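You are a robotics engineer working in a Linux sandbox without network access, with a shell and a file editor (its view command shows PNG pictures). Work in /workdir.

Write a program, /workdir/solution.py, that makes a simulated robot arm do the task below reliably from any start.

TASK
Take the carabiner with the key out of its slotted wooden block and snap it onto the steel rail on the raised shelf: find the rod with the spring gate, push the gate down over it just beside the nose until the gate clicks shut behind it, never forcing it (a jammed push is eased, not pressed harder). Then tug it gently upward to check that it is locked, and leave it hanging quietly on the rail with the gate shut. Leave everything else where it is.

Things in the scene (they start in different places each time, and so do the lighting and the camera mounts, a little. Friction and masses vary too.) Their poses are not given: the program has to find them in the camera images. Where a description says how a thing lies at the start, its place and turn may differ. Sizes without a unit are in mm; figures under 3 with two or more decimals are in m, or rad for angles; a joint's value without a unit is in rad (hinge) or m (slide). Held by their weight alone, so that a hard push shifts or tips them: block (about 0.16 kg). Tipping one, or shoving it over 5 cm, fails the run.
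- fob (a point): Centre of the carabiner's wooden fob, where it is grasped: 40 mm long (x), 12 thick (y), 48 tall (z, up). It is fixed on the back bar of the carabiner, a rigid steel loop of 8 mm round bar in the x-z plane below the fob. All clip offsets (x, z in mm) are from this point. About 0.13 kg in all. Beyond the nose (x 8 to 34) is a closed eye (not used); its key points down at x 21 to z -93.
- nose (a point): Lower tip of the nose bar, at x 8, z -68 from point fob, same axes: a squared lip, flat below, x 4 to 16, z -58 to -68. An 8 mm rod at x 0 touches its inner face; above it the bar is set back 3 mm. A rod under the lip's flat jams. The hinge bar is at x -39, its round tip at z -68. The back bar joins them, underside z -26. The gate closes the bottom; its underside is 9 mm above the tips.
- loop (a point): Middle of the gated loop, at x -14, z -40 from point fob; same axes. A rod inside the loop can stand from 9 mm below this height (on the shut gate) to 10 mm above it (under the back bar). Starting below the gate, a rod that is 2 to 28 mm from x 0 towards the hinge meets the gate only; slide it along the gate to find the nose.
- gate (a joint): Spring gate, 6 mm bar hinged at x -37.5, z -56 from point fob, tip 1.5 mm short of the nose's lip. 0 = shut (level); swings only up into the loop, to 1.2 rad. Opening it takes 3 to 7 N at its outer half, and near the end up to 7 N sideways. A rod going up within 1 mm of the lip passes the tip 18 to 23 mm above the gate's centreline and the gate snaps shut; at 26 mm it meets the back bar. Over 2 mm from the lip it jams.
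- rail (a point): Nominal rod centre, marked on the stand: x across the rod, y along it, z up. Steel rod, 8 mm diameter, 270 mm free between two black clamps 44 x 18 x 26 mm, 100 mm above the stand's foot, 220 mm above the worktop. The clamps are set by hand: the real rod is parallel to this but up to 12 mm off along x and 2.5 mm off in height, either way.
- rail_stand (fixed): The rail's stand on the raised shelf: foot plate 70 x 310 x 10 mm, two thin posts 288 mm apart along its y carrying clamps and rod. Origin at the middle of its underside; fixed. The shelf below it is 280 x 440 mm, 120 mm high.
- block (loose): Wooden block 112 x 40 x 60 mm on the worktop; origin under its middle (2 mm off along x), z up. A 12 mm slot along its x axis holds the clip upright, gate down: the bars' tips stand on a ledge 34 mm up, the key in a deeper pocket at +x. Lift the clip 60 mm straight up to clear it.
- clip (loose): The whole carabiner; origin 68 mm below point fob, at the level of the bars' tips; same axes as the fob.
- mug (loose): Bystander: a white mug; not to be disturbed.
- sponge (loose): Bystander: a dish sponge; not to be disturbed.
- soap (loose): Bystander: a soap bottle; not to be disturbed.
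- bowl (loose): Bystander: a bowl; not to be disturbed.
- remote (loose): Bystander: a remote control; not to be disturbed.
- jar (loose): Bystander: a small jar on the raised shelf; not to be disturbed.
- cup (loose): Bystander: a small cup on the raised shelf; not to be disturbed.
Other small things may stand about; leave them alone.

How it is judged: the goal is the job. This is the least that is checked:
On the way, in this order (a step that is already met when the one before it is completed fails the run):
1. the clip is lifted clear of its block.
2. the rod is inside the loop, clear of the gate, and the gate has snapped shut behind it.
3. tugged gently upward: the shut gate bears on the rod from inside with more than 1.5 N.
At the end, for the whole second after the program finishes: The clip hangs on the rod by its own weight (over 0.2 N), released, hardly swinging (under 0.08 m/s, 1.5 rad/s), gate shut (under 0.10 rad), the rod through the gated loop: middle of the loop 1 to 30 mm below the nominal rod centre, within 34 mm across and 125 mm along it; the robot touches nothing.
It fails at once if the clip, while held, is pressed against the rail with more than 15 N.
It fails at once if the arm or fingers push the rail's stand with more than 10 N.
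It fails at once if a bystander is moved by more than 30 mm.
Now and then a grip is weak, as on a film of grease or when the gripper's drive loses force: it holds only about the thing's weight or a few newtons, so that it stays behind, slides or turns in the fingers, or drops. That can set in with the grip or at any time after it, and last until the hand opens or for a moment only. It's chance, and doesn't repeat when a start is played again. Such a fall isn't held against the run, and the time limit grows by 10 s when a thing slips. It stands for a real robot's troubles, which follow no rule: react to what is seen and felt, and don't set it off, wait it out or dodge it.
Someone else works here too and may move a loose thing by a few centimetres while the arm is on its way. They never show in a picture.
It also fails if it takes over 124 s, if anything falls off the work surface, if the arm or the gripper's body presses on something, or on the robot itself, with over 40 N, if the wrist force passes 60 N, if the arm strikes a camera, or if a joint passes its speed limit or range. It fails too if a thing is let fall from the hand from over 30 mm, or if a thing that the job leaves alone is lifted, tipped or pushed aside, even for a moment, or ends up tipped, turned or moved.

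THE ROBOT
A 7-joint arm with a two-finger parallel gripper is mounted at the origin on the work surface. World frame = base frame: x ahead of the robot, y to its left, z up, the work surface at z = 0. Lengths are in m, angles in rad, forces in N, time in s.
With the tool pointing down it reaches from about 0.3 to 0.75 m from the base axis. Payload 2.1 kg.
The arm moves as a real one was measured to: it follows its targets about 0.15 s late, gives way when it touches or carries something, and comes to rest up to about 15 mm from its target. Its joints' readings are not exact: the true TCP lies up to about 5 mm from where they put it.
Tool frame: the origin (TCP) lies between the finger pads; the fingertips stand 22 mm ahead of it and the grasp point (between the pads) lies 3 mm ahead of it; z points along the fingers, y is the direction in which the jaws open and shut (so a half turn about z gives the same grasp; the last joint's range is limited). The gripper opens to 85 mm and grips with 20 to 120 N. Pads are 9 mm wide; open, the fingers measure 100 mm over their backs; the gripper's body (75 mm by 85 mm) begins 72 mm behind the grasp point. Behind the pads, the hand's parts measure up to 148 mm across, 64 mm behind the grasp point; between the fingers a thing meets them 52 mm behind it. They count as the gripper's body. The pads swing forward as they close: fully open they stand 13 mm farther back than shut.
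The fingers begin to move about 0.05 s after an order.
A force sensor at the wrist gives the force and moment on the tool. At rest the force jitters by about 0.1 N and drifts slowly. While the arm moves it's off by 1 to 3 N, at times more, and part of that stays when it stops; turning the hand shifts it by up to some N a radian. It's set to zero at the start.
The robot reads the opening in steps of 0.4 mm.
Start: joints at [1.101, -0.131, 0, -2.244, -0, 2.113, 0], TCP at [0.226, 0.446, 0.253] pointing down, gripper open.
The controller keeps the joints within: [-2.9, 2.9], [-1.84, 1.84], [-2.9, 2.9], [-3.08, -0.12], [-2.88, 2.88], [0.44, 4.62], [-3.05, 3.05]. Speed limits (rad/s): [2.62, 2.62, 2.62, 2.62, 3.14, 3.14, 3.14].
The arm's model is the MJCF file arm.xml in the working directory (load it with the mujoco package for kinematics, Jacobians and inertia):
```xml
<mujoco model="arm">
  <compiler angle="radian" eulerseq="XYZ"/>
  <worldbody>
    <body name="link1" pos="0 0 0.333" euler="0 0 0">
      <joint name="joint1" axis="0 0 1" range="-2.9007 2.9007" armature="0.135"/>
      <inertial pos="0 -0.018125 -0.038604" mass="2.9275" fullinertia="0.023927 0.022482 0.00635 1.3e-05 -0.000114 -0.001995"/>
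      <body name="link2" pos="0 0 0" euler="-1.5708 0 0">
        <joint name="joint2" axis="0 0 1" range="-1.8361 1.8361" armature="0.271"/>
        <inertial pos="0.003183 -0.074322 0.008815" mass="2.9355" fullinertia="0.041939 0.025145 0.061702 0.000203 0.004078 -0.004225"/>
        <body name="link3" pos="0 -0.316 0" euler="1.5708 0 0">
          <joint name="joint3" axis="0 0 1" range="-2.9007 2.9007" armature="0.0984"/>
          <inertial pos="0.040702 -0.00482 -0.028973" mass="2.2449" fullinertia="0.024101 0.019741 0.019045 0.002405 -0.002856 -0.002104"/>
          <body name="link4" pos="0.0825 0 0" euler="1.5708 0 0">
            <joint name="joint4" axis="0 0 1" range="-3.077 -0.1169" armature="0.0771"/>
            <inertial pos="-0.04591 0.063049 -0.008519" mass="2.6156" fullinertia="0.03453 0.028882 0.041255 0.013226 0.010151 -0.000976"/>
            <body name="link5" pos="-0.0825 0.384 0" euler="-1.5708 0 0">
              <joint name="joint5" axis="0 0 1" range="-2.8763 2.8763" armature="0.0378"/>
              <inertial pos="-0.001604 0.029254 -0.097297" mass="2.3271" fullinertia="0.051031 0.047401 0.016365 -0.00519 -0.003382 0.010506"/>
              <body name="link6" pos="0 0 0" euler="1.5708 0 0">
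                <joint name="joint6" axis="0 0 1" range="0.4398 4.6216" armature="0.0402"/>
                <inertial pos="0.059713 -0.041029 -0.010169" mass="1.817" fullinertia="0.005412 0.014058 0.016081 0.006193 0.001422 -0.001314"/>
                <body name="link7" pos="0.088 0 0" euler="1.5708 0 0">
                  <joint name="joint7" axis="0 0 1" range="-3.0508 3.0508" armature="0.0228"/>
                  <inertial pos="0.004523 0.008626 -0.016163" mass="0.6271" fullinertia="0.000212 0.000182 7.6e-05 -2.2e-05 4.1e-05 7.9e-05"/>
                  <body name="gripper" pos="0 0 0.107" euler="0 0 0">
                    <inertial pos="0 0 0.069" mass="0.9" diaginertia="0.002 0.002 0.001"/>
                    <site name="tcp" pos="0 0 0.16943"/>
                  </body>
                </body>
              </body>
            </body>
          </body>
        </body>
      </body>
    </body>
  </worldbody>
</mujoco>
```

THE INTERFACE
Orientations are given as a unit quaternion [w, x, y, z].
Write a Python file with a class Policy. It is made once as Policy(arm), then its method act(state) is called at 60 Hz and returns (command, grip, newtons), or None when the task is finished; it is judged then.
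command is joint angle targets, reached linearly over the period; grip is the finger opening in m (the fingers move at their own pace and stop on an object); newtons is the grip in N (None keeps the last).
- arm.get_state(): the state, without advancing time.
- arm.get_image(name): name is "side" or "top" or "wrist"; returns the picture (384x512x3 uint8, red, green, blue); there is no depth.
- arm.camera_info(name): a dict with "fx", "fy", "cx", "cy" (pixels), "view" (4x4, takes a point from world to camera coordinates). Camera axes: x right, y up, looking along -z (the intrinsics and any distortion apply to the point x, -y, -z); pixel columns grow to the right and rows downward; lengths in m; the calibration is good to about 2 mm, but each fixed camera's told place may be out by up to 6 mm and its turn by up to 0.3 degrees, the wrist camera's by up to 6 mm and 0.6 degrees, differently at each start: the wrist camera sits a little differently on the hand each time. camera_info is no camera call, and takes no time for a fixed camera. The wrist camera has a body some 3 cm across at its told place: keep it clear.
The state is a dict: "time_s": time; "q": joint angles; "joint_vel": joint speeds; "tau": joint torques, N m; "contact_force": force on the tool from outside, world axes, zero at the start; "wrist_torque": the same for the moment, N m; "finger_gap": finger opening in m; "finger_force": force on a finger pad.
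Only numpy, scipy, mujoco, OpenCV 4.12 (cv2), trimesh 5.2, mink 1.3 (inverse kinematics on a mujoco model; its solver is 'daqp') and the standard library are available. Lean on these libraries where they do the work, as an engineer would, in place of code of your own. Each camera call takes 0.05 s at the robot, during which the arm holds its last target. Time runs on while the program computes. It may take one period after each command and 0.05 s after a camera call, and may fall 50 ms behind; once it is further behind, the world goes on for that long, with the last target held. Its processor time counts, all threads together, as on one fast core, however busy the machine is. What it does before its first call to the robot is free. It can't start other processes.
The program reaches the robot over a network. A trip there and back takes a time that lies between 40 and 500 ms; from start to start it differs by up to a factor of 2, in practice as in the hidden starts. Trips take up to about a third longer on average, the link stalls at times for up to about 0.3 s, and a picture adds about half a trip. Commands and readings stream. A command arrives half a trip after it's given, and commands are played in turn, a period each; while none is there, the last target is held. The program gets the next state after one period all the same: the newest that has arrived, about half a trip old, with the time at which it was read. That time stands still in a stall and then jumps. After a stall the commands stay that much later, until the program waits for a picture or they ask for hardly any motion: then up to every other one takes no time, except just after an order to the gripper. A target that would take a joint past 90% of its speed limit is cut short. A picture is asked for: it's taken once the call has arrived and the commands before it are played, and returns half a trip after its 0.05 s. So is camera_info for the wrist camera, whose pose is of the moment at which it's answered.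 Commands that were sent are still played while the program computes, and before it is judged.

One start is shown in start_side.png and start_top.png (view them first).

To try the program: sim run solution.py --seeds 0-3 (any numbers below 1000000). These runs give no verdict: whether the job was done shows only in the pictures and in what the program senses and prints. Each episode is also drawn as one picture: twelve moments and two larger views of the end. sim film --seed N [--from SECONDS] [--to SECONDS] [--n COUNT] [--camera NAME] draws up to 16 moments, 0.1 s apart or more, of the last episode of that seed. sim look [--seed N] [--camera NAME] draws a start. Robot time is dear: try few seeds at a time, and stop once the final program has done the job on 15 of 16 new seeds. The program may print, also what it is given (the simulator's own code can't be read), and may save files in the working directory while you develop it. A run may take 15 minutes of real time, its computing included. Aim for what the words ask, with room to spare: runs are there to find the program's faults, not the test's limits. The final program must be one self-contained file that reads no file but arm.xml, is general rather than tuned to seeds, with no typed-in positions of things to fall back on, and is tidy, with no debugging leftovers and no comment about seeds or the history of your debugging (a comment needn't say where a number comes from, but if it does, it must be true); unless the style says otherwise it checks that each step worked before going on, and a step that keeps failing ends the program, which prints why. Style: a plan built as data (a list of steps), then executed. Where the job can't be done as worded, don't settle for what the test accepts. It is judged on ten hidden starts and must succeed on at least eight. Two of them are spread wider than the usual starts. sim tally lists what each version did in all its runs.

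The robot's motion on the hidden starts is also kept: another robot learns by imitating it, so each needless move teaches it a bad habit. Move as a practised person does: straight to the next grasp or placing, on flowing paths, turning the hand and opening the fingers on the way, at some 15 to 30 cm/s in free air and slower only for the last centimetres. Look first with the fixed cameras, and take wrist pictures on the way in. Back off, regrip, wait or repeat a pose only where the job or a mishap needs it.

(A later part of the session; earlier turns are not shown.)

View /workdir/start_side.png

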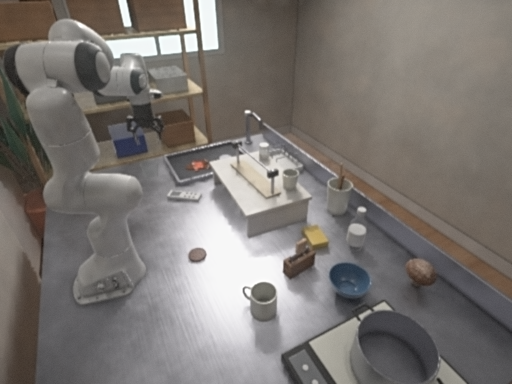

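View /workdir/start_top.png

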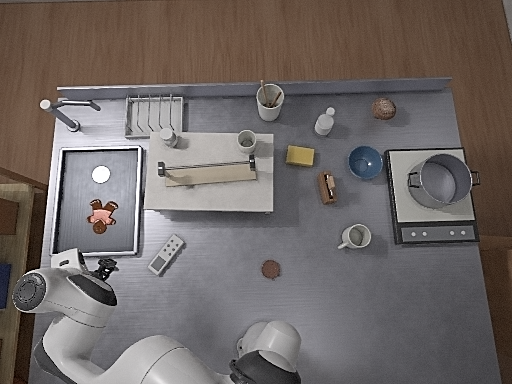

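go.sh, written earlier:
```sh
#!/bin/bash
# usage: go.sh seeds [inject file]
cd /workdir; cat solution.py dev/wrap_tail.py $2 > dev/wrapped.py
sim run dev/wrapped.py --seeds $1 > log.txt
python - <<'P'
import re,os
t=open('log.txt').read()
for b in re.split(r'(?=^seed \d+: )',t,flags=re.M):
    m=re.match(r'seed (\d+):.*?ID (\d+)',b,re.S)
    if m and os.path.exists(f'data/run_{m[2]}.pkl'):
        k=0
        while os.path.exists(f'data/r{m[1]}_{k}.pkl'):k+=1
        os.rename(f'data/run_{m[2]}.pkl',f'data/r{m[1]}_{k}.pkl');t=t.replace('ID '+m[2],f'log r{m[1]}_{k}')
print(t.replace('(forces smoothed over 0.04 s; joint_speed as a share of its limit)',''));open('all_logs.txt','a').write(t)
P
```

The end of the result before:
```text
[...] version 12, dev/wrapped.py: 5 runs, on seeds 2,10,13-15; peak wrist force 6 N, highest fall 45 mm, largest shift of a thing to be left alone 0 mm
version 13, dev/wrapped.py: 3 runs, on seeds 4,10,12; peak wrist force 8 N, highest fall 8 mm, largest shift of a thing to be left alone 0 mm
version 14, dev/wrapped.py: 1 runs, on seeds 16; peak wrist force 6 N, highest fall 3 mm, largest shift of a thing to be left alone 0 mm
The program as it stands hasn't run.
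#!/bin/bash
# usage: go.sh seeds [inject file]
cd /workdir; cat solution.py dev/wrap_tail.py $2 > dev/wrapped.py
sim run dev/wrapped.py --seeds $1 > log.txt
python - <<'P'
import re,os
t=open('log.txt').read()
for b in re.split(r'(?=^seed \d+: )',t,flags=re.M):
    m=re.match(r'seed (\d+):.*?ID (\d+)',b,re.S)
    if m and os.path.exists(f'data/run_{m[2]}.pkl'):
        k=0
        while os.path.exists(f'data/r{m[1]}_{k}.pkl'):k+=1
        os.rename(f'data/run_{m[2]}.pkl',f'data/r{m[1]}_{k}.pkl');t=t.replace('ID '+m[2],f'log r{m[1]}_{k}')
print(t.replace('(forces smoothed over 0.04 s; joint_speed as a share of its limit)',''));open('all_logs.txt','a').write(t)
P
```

```bash
cd /workdir && sed -n 312,575p solution.py
```

```bash
cd /workdir && dev/go.sh 17-20 | grep -v drawn
```

```text
        """(pose, score) of the separate best places, best first."""
        while True:
            k, row, column = np.unravel_index(scores.argmax(), scores.shape)
            yield pose(*self.points[row, column], z, yaw=self.yaws[k]), scores.max()
            scores = scores * (norm(self.points - self.points[row, column], axis=-1) > 0.06)


def find_block(top, side):
    """The block from the fixed cameras: the brown oblong whose outline fits in both of them."""
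    grid = Grid.workspace(5 * MM, 7.5)
    scores = grid.contrast(top.level(top.brown, 45 * MM, grid), (114, 46), 16)
    boxes = [((0, 0, BLOCK[2] / 2), BLOCK, 1.0), ((0, 0, 70), (81, 8, 26), 0.2), (FOB_IN_BLOCK, FOB, 0.5)]
    rated = [(place, top.likeness(boxes, place) * side.likeness(boxes, place))
             for place, _ in itertools.islice(grid.peaks(scores, 0), 5)]
    return max(rated, key=lambda candidate: candidate[1])


def find_rail(top):
    """The rail from the top camera: a tan foot plate with a dark clamp above either end."""
    grid = Grid.workspace(6 * MM, 4)
    tan = np.clip(top.level(top.red + top.yellow, PLATE_HEIGHT * MM, grid) / 0.35, 0, 1)
    bright = top.level(top.bright, (ROD_HEIGHT + 5) * MM, grid)
    dark = np.clip(cv2.morphologyEx(bright, cv2.MORPH_BLACKHAT, np.ones((7, 7))) / 0.8, 0, 1)
    scores = grid.contrast(tan, FOOT_PLATE, 20).clip(0) * grid.contrast(dark, (50, 24), 12, (-CLAMP_Y, CLAMP_Y))
    return next(grid.peaks(scores, ROD_HEIGHT * MM))


def refine_block(view, guess, held_clip=None):
    """The block in a wrist picture. A held clip hides its far half, and its fob is wood as well."""
    brown = view.brown.copy()
    if held_clip is not None:
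        cv2.fillConvexPoly(brown, view.outline((0, 0, 0), np.add(FOB, 6), held_clip).astype(np.int32), 0)
    grid = Grid.around(guess, 0.14, 2 * MM, 0.4)
    block, _ = next(grid.peaks(grid.contrast(view.level(brown, BLOCK[2] * MM, grid), BLOCK, 8), guess[2, 3]))
    slot = np.array([(-38, -6, 60), (-46, -6, 60), (-46, 6, 60), (-38, 6, 60)]) * MM
    edges = np.array(box_edges((0, 0, BLOCK[2] / 2), BLOCK, view.eye(block)) + [slot[k:k + 2] for k in range(3)])
    if held_clip is None:
        return view.fit(edges, block, 20, x=10 * MM, y=6 * MM, z=10 * MM, yaw=0.1)
    edges = edges[edges[:, :, 0].min(1) < 0]
    edges[:, :, 0] = edges[:, :, 0].clip(max=15 * MM)
    return view.fit(edges, block, 20, x=12 * MM, y=8 * MM, yaw=0.15)


def refine_rail(view, guess):
    grid = Grid.around(guess, 0.2, 3 * MM, 0.1)
    black = np.clip((np.median(view.bright) - view.bright - 0.3) / 0.5, 0, 1) * (1 - view.brown)
    scores = grid.contrast(view.level(black, (ROD_HEIGHT + 5) * MM, grid), (46, 28), 10, (-CLAMP_Y, CLAMP_Y))
    rail, _ = next(grid.peaks(scores * (norm(grid.points - guess[:2, 3], axis=-1) < 0.04), ROD_HEIGHT * MM))
    eye = view.eye(rail)
    edges = [edge for y in (-CLAMP_Y, CLAMP_Y) for edge in box_edges((0, y, CLAMP_Z), CLAMP, eye)]
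    edges += [edge for y in (-130, -80, 30, 80) for edge in bar_edges((0, y, 0), (0, y + 50, 0), eye)]
    return view.fit(edges, rail, 20, x=10 * MM, y=8 * MM, z=12 * MM, yaw=0.07)


def stands_upright(view, clip):
    """Whether the picture shows wood at the clip's fob and steel at its back bar."""
    return view.wood_at(FOB_SPOT, clip) > view.wood_at(BAR_SPOT, clip) + WOODEN


def refine_held_clip(view, guess, hand):
    """The clip between the pads: where it should be, unless a slid or turned pose fits clearly better."""
    edges = clip_edges(view.eye(guess))
    kept = view.fit(edges, guess, 12, CLIP_SPOTS, x=5 * MM, y=3 * MM, z=4 * MM, pitch=0.05)
    slipped = view.fit(edges, hand @ inv(GRASP), 50, CLIP_SPOTS, x=14 * MM, y=3 * MM, z=38 * MM, pitch=0.55)
    return slipped if slipped[1] > kept[1] + 0.02 else kept


# ---------------------------------------------------------------- the arm

class Servo:
    """Turns a reference pose of the hand into joint targets.

    The arm is a spring (on the joints and at the flange) with dry friction in its joints. The torque
    that the reference motion needs is fed forward as a stretch of that spring.
    """
    JOINT_SPRING, FLANGE_SPRING = np.diag([40, 30, 50, 25, 35, 25, 10.0]), np.repeat([750, 15.0], 3)
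    JOINT_DAMPER, FLANGE_DAMPER = np.diag([4, 6, 5, 5, 3, 2, 1.0]), np.repeat([37, 2.0], 3)
    FRICTION = np.array([0.8, 1.1, 0.75, 0.9, 0.75, 0.82, 0.48])
    SAG, CLIP_WEIGHT = 1.8, 1.3

    def __init__(self):
        self.model = mujoco.MjModel.from_xml_path("arm.xml")
        self.measured, self.planned = mink.Configuration(self.model), mink.Configuration(self.model)
        self.hand_task = mink.FrameTask("tcp", "site", 1.0, 0.5, lm_damping=1e-3)
        self.elbow_task = mink.PostureTask(self.model, [0, 0, 0.02, 0, 0, 0, 0])
        self.elbow_task.set_target(np.zeros(7))
        self.limits = [mink.ConfigurationLimit(self.model, min_distance_from_limits=0.06),
                       mink.VelocityLimit(self.model, {f"joint{k + 1}": 0.9 for k in range(7)})]
        self.speed, self.sliding, self.stretch = np.zeros((3, 7))

    def hand(self, q):
        self.measured.update(q)
        return self.measured.get_transform_frame_to_world("tcp", "site").as_matrix()

    def targets(self, reference, loaded):
        before = self.planned.q
        self.hand_task.set_target(mink.SE3.from_matrix(reference))
        for _ in range(2):
            rate = mink.solve_ik(self.planned, [self.hand_task, self.elbow_task], DT, "daqp", 1e-6, limits=self.limits)
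            self.planned.integrate_inplace(rate, DT)
        step = self.planned.q - before
        acceleration, self.speed = np.clip((step / DT - self.speed) / DT, -4, 4), step / DT
        self.sliding = np.clip(self.sliding + step / 0.001, -1, 1)

        J, inertial, data = np.zeros((6, 7)), np.zeros(7), self.planned.data
        mujoco.mj_forward(self.model, data)
        mujoco.mj_jacBody(self.model, data, J[:3], J[3:], self.model.body("gripper").id)
        mujoco.mj_mulM(self.model, data, inertial, acceleration)
        torque = (inertial + (self.JOINT_DAMPER + J.T * self.FLANGE_DAMPER @ J) @ self.speed
                  + self.FRICTION * self.sliding + J[2] * (self.SAG + loaded * self.CLIP_WEIGHT))
        stiffness = self.JOINT_SPRING + J.T * self.FLANGE_SPRING @ J
        self.stretch += 0.5 * (np.linalg.solve(stiffness, torque) - self.stretch)
        return self.planned.q + self.stretch


def smooth_path(start, waypoints, blend):
    """One pose per period through (pose, speed) waypoints, with corners and ends eased over `blend` s."""
    base = Rotation.from_matrix(start[:3, :3])
    knots, times = [np.r_[start[:3, 3], 0, 0, 0]], [0.0]
    for target, speed in waypoints:
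        knots.append(np.r_[target[:3, 3], (Rotation.from_matrix(target[:3, :3]) * base.inv()).as_rotvec()])
        change = knots[-1] - knots[-2]
        times.append(times[-1] + max(norm(change[:3]) / speed, norm(change[3:]) / 0.9, DT))
    window = np.hanning(2 * round(blend / DT / 2) + 1)
    clock = np.arange(DT - blend / 2, times[-1] + blend / 2, DT)
    track = np.transpose([np.interp(clock, times, column) for column in np.transpose(knots)])
    track = convolve1d(track, window / window.sum(), axis=0, mode="nearest")
    path = pose(*track[:, :3].T)
    path[:, :3, :3] = (Rotation.from_rotvec(track[:, 3:]) * base).as_matrix()
    return path


# ---------------------------------------------------------------- the job

class Policy:
    def __init__(self, arm):
        self.arm, self.servo = arm, Servo()
        self.job = self.run()
        self.state = self.hand = self.reference = self.home = None
        self.velocity = np.zeros(3)
        self.wrenches, self.tare = deque(maxlen=4), np.zeros(6)
        self.pad_forces = deque(maxlen=8)
        self.wrist_info = self.mount = None
        self.centred = False
        self.block = self.rail = self.clip = None
        self.site = None         # the rod, or the clip's place in the slot, as last corrected by touch
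        self.held = inv(GRASP)   # the clip in the hand's frame
        self.opening, self.holding = 0.085, False
        self.tries = 0           # at the rail, with the present grip
        self.pushed = self.tested = False
        self.mishaps = Counter()

    def act(self, state):
        self.sense(state)
        if self.reference is None:
            self.reference = self.home = self.hand
            self.servo.planned.update(state["q"])
        before = self.reference[:3, 3]
        if next(self.job, "finished") == "finished":
            return None
        self.velocity = (self.reference[:3, 3] - before) / DT
        return self.servo.targets(self.reference, self.holding), self.opening, GRIP_FORCE

    def run(self):
        steps = deque(PLAN)
        while steps:
            step = steps.popleft()
            try:
                yield from getattr(self, step)() or ()
            except Mishap as mishap:
                kind, detail = mishap.args
                print(f"{self.state['time_s']:.1f} s, {step}: {kind} ({detail})")
                yield from self.brake()
                self.mishaps[kind] += 1
                allowed, remedy = REMEDIES[kind]
                if self.mishaps[kind] > allowed:
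                    print(f"Giving up: {kind}, {self.mishaps[kind]} time(s).")
                    return
                steps = deque(remedy)
        print("Done: the clip is locked and hangs on the rail.")

    # ------------------------------------------------------------ sensing

    def sense(self, state):
        self.state, self.hand = state, self.servo.hand(state["q"])
        self.wrenches.append(np.r_[state["contact_force"], state["wrist_torque"]])
        self.pad_forces.append(state["finger_force"])

    def look(self, name):
        rgb = self.arm.get_image(name)
        self.sense(self.arm.get_state())
        if name == "wrist":
            return View(rgb, self.wrist_info, self.hand @ self.mount)
        info = self.arm.camera_info(name)
        return View(rgb, info, inv(info["view"]))

    def see_held_clip(self, view):
        """Update how the clip sits in the hand, if the picture shows it plainly, and return its pose."""
        clip, score = refine_held_clip(view, self.hand @ self.held, self.hand)
        if score > SEEN:
            self.held = inv(self.hand) @ clip
            self.held[1, 3] = 0   # the pads centre it
        return self.hand @ self.held

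    def zero_force(self):
        """Take the latest reading as no contact; the arm is at rest after a picture."""
        self.sense(self.arm.get_state())
        self.tare = self.wrenches[-1]
        self.wrenches.extend([self.tare] * self.wrenches.maxlen)

    @property
    def wrench(self):
        return np.mean(self.wrenches, 0) - self.tare

    @property
    def press(self):
        """The upward force on the hand."""
        return self.wrench[2]

    @property
    def side_press(self):
        """The rod's force along the rail's x, from the wrist moment, which is steadier than the force."""
        sensor = self.servo.measured.data.body("link7").xpos
        lever = (self.site[:3, 3] - sensor) @ self.site[:3, :3]
        return (self.wrench[3:] @ self.site[:3, 1] + lever[0] * self.press) / lever[2]

    @property
    def grip_weak(self):
        return max(self.pad_forces) < GRIP_FORCE / 2

    def site_in_clip(self, hand):
        return (inv(hand @ self.held) @ self.site)[[0, 2], 3]

    @property
    def felt(self):
        """(x, z) of the site in the held clip's frame, by the joint readings."""
        return self.site_in_clip(self.hand)

    @property
    def aimed(self):
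        """The same by the reference pose."""
        return self.site_in_clip(self.reference)

    def hand_at(self, x, z):
        """The hand's pose that holds the clip level, with the site at (x, z) in the clip's frame."""
        return self.site @ pose(-x, 0, -z) @ inv(self.held)

    def check_grip(self):
        if not self.holding or self.state["finger_gap"] > EMPTY:
            return
        self.holding = False
        if self.pushed:
            raise Mishap("let go on the rail", "the fingers have shut")
        if norm(self.hand[:2, 3] - self.block[:2, 3]) < 0.1:
            raise Mishap("clip left behind", "the fingers have shut")
        raise Mishap("clip dropped", "the fingers have shut; a clip that lies flat is not picked up")

    # ------------------------------------------------------------ moving

    def move(self, waypoints, blend=0.5, until=lambda: False):
        for self.reference in smooth_path(self.reference, waypoints, blend):
            yield
            self.check_grip()
            if until():
```

```text
seed 17: ran (24.31 s, 0.63 s of it while the program computed)
  peaks : {'wrist_N': 5.3, 'joint_speed': 0.29}
  printed:
    log r17_0
       fit sight_block 12 [0.4 0.8 7. ] [ 0.  0. -0.] 0.42
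       fit sight_block 10 [-1.6  0.4  1.9] [ 0.   0.  -0.8] 0.61
       fit sight_block 9 [-0.8  0.   0. ] [-0.4  0.   0. ] 0.56
       fit sight_rail 26 [-3.  -0.5  4.9] [0.  0.  0.5] 0.51
       fit sight_rail 14 [-0.7  1.5  0.8] [0. 0. 0.] 0.52
       fit sight_rail 14 [-1.   1.4  1.5] [-0.  -0.4 -0. ] 0.52
       fit check_hanging 14 [-0.7  0.   0. ] [-0.3 -1.3 -0. ] 0.53
    Done: the clip is locked and hangs on the rail.
    survey 0.0, reach_block 1.2, sight_block 5.0, reach_fob 5.6, close 6.7, carry 7.5, sight_rail 10.5, touch_gate 11.0, find_nose 13.1, push 14.9, tug 17.5, seat 19.8, release 21.0, check_hanging 22.2
    peak {'touch_gate': 2.1, 'find_nose': 4.6, 'push': 4.3, 'tug': 4.1, 'seat': 3.9}
    shift [('find_nose', [0.0, -5.3]), ('push', [1.0, 0.0])]
seed 18: ran (23.64 s, 0.64 s of it while the program computed)
  peaks : {'wrist_N': 5.53, 'joint_speed': 0.33}
  printed:
    log r18_0
       fit sight_block 12 [ 3.6 -1.7  1.7] [-0. -0.  0.] 0.44
       fit sight_block 10 [-1.5 -0.   1.7] [0.  0.  1.2] 0.58
       fit sight_block 9 [0.7 0.9 0. ] [-0.6 -0.   0. ] 0.55
       fit sight_rail 26 [-2.8  1.5  4.1] [ 0.   0.  -0.7] 0.53
       fit sight_rail 14 [ 2.1  0.2 -0.4] [0.  1.1 0. ] 0.54
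       fit sight_rail 14 [ 3.1  0.3 -2.2] [0.  1.7 0. ] 0.55
       fit check_hanging 14 [-1.8 -2.4  0. ] [ 0.  -3.1  0. ] 0.58
    Done: the clip is locked and hangs on the rail.
    survey 0.0, reach_block 1.0, sight_block 5.1, reach_fob 5.8, close 6.9, carry 7.5, sight_rail 10.8, touch_gate 11.3, find_nose 13.3, push 15.0, tug 17.4, seat 19.1, release 20.5, check_hanging 21.7
    peak {'touch_gate': 1.7, 'find_nose': 4.5, 'push': 4.4, 'tug': 3.8, 'seat': 4.6}
    shift [('find_nose', [0.0, -5.3]), ('push', [0.9, 0.0])]
seed 19: ran (50.72 s, 1.44 s of it while the program computed)
  peaks : {'wrist_N': 6.67, 'joint_speed': 0.5}
  printed:
    log r19_0
       fit sight_block 12 [-1.4  3.7 -1.4] [ 0. -0.  0.] 0.42
       fit sight_block 10 [ 2.3  0.3 -0.6] [ 0.   0.  -2.2] 0.55
       fit sight_block 11 [2.2 0.7 0. ] [-2.2  0.  -0. ] 0.55
       fit sight_rail 26 [-1.3  0.5  1.9] [ 0.   0.  -0.8] 0.48
       fit sight_rail 14 [1.3 1.8 0.8] [0.  0.2 0. ] 0.52
       fit sight_rail 14 [0.6 1.7 2.6] [-0.  -0.1  0. ] 0.52
    15.3 s, find_nose: missed the gate (the nose was not felt where it should be)
       fit sight_rail 26 [-1.1  2.2  2.6] [0.  0.  0.4] 0.46
       fit sight_rail 14 [ 5.5  1.8 -2.3] [-0.  -2.9 -0. ] 0.49
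       fit sight_rail 14 [3.7 1.7 2.5] [-0.  -7.6  0. ] 0.54
    20.6 s, find_nose: missed the gate (the nose was not felt where it should be)
       fit sight_rail 26 [-1.5  1.1  1.7] [ 0.   0.  -0.4] 0.48
       fit sight_rail 14 [ 4.3  1.8 -3.4] [-0.  -3.5 -0. ] 0.51
       fit sight_rail 14 [ 9.9  1.7 -3. ] [ -0.  -10.8  -0. ] 0.53
    22.0 s, sight_rail: poor grip (2 failed tries, 81 N on the pads)
       fit sight_slot 14 [-0.3  1.3  0.5] [0.  0.2 0. ] 0.54
       fit sight_slot 14 [3.1 0.9 7. ] [ -0.  -14.6  -0. ] 0.55
       fit sight_slot 6 [5.8 2.2 0. ] [0.  0.  4.2] 0.69
       fit sight_block 10 [ 1.8 -0.2 -0.7] [0.  0.  0.1] 0.56
       fit sight_block 11 [0.3 0.8 0. ] [-0.9 -0.  -0. ] 0.49
       fit sight_rail 26 [-0.6 -0.7  1.6] [ 0.  0. -0.] 0.48
       fit sight_rail 14 [1.5 1.7 1. ] [-0.   0.4  0. ] 0.51
       fit sight_rail 14 [0.8 1.7 2.7] [ 0.   0.1 -0. ] 0.51
       fit check_hanging 14 [-2.2  0.2  0. ] [-0.5 -1.1 -0. ] 0.52
    Done: the clip is locked and hangs on the rail.
    survey 0.0, reach_block 1.0, sight_block 5.1, reach_fob 5.7, close 6.8, carry 7.5, sight_rail 11.1, touch_gate 11.6, find_nose 13.1, rise 15.4, sight_rail 16.2, touch_gate 16.7, find_nose 18.5, rise 20.7, sight_rail 21.6, carry_back 22.0, sight_slot 26.9, put_back 27.4, release 32.0, sight_block 33.2, reach_fob 33.6, close 34.8, carry 35.4, sight_rail 39.0, touch_gate 39.5, find_nose 41.1, push 42.6, tug 44.7, seat 46.3, release 47.5, check_hanging 48.7
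    peak {'touch_gate': 3.4, 'find_nose': 4.3, 'rise': 2.6, 'carry_back': 2.7, 'put_back': 8.2, 'push': 4.0, 'tug': 3.9, 'seat': 4.6}
    shift [('find_nose', [-0.0, -0.5]), ('find_nose', [0.0, -0.2]), ('find_nose', [0.0, -0.7]), ('push', [1.0, 0.0])]
    WEAK 7.8(carry)-20.8(rise) median 52.5
seed 20: ran (22.97 s, 0.66 s of it while the program computed)
  peaks : {'wrist_N': 5.95, 'joint_speed': 0.29}
  printed:
    log r20_0
       fit sight_block 12 [-0.2 -2.3  3.3] [0. 0. 0.] 0.48
       fit sight_block 10 [1.2 0.  1.1] [0.  0.  0.1] 0.56
       fit sight_block 11 [-0.6  0.2  0. ] [ 1.3 -0.  -0. ] 0.55
       fit sight_rail 26 [-0.1  1.6  4. ] [ 0.   0.  -0.5] 0.51
       fit sight_rail 14 [ 0.  -1.1 -0.6] [ 0.  -0.6  0. ] 0.49
       fit sight_rail 14 [ 0.1 -1.1 -0.8] [ 0.  -0.6  0. ] 0.49
       fit check_hanging 14 [-2.  -4.8  0. ] [ 0.5 -1.5  0. ] 0.50
    Done: the clip is locked and hangs on the rail.
    survey 0.0, reach_block 1.1, sight_block 5.2, reach_fob 5.8, close 6.9, carry 7.5, sight_rail 10.5, touch_gate 11.0, find_nose 13.0, push 14.3, tug 16.6, seat 18.4, release 19.8, check_hanging 21.0
    peak {'touch_gate': 1.9, 'find_nose': 3.9, 'push': 4.0, 'tug': 3.9, 'seat': 5.2}
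    shift [('find_nose', [-0.0, -4.8]), ('push', [1.5, 0.0])]
4 run
```

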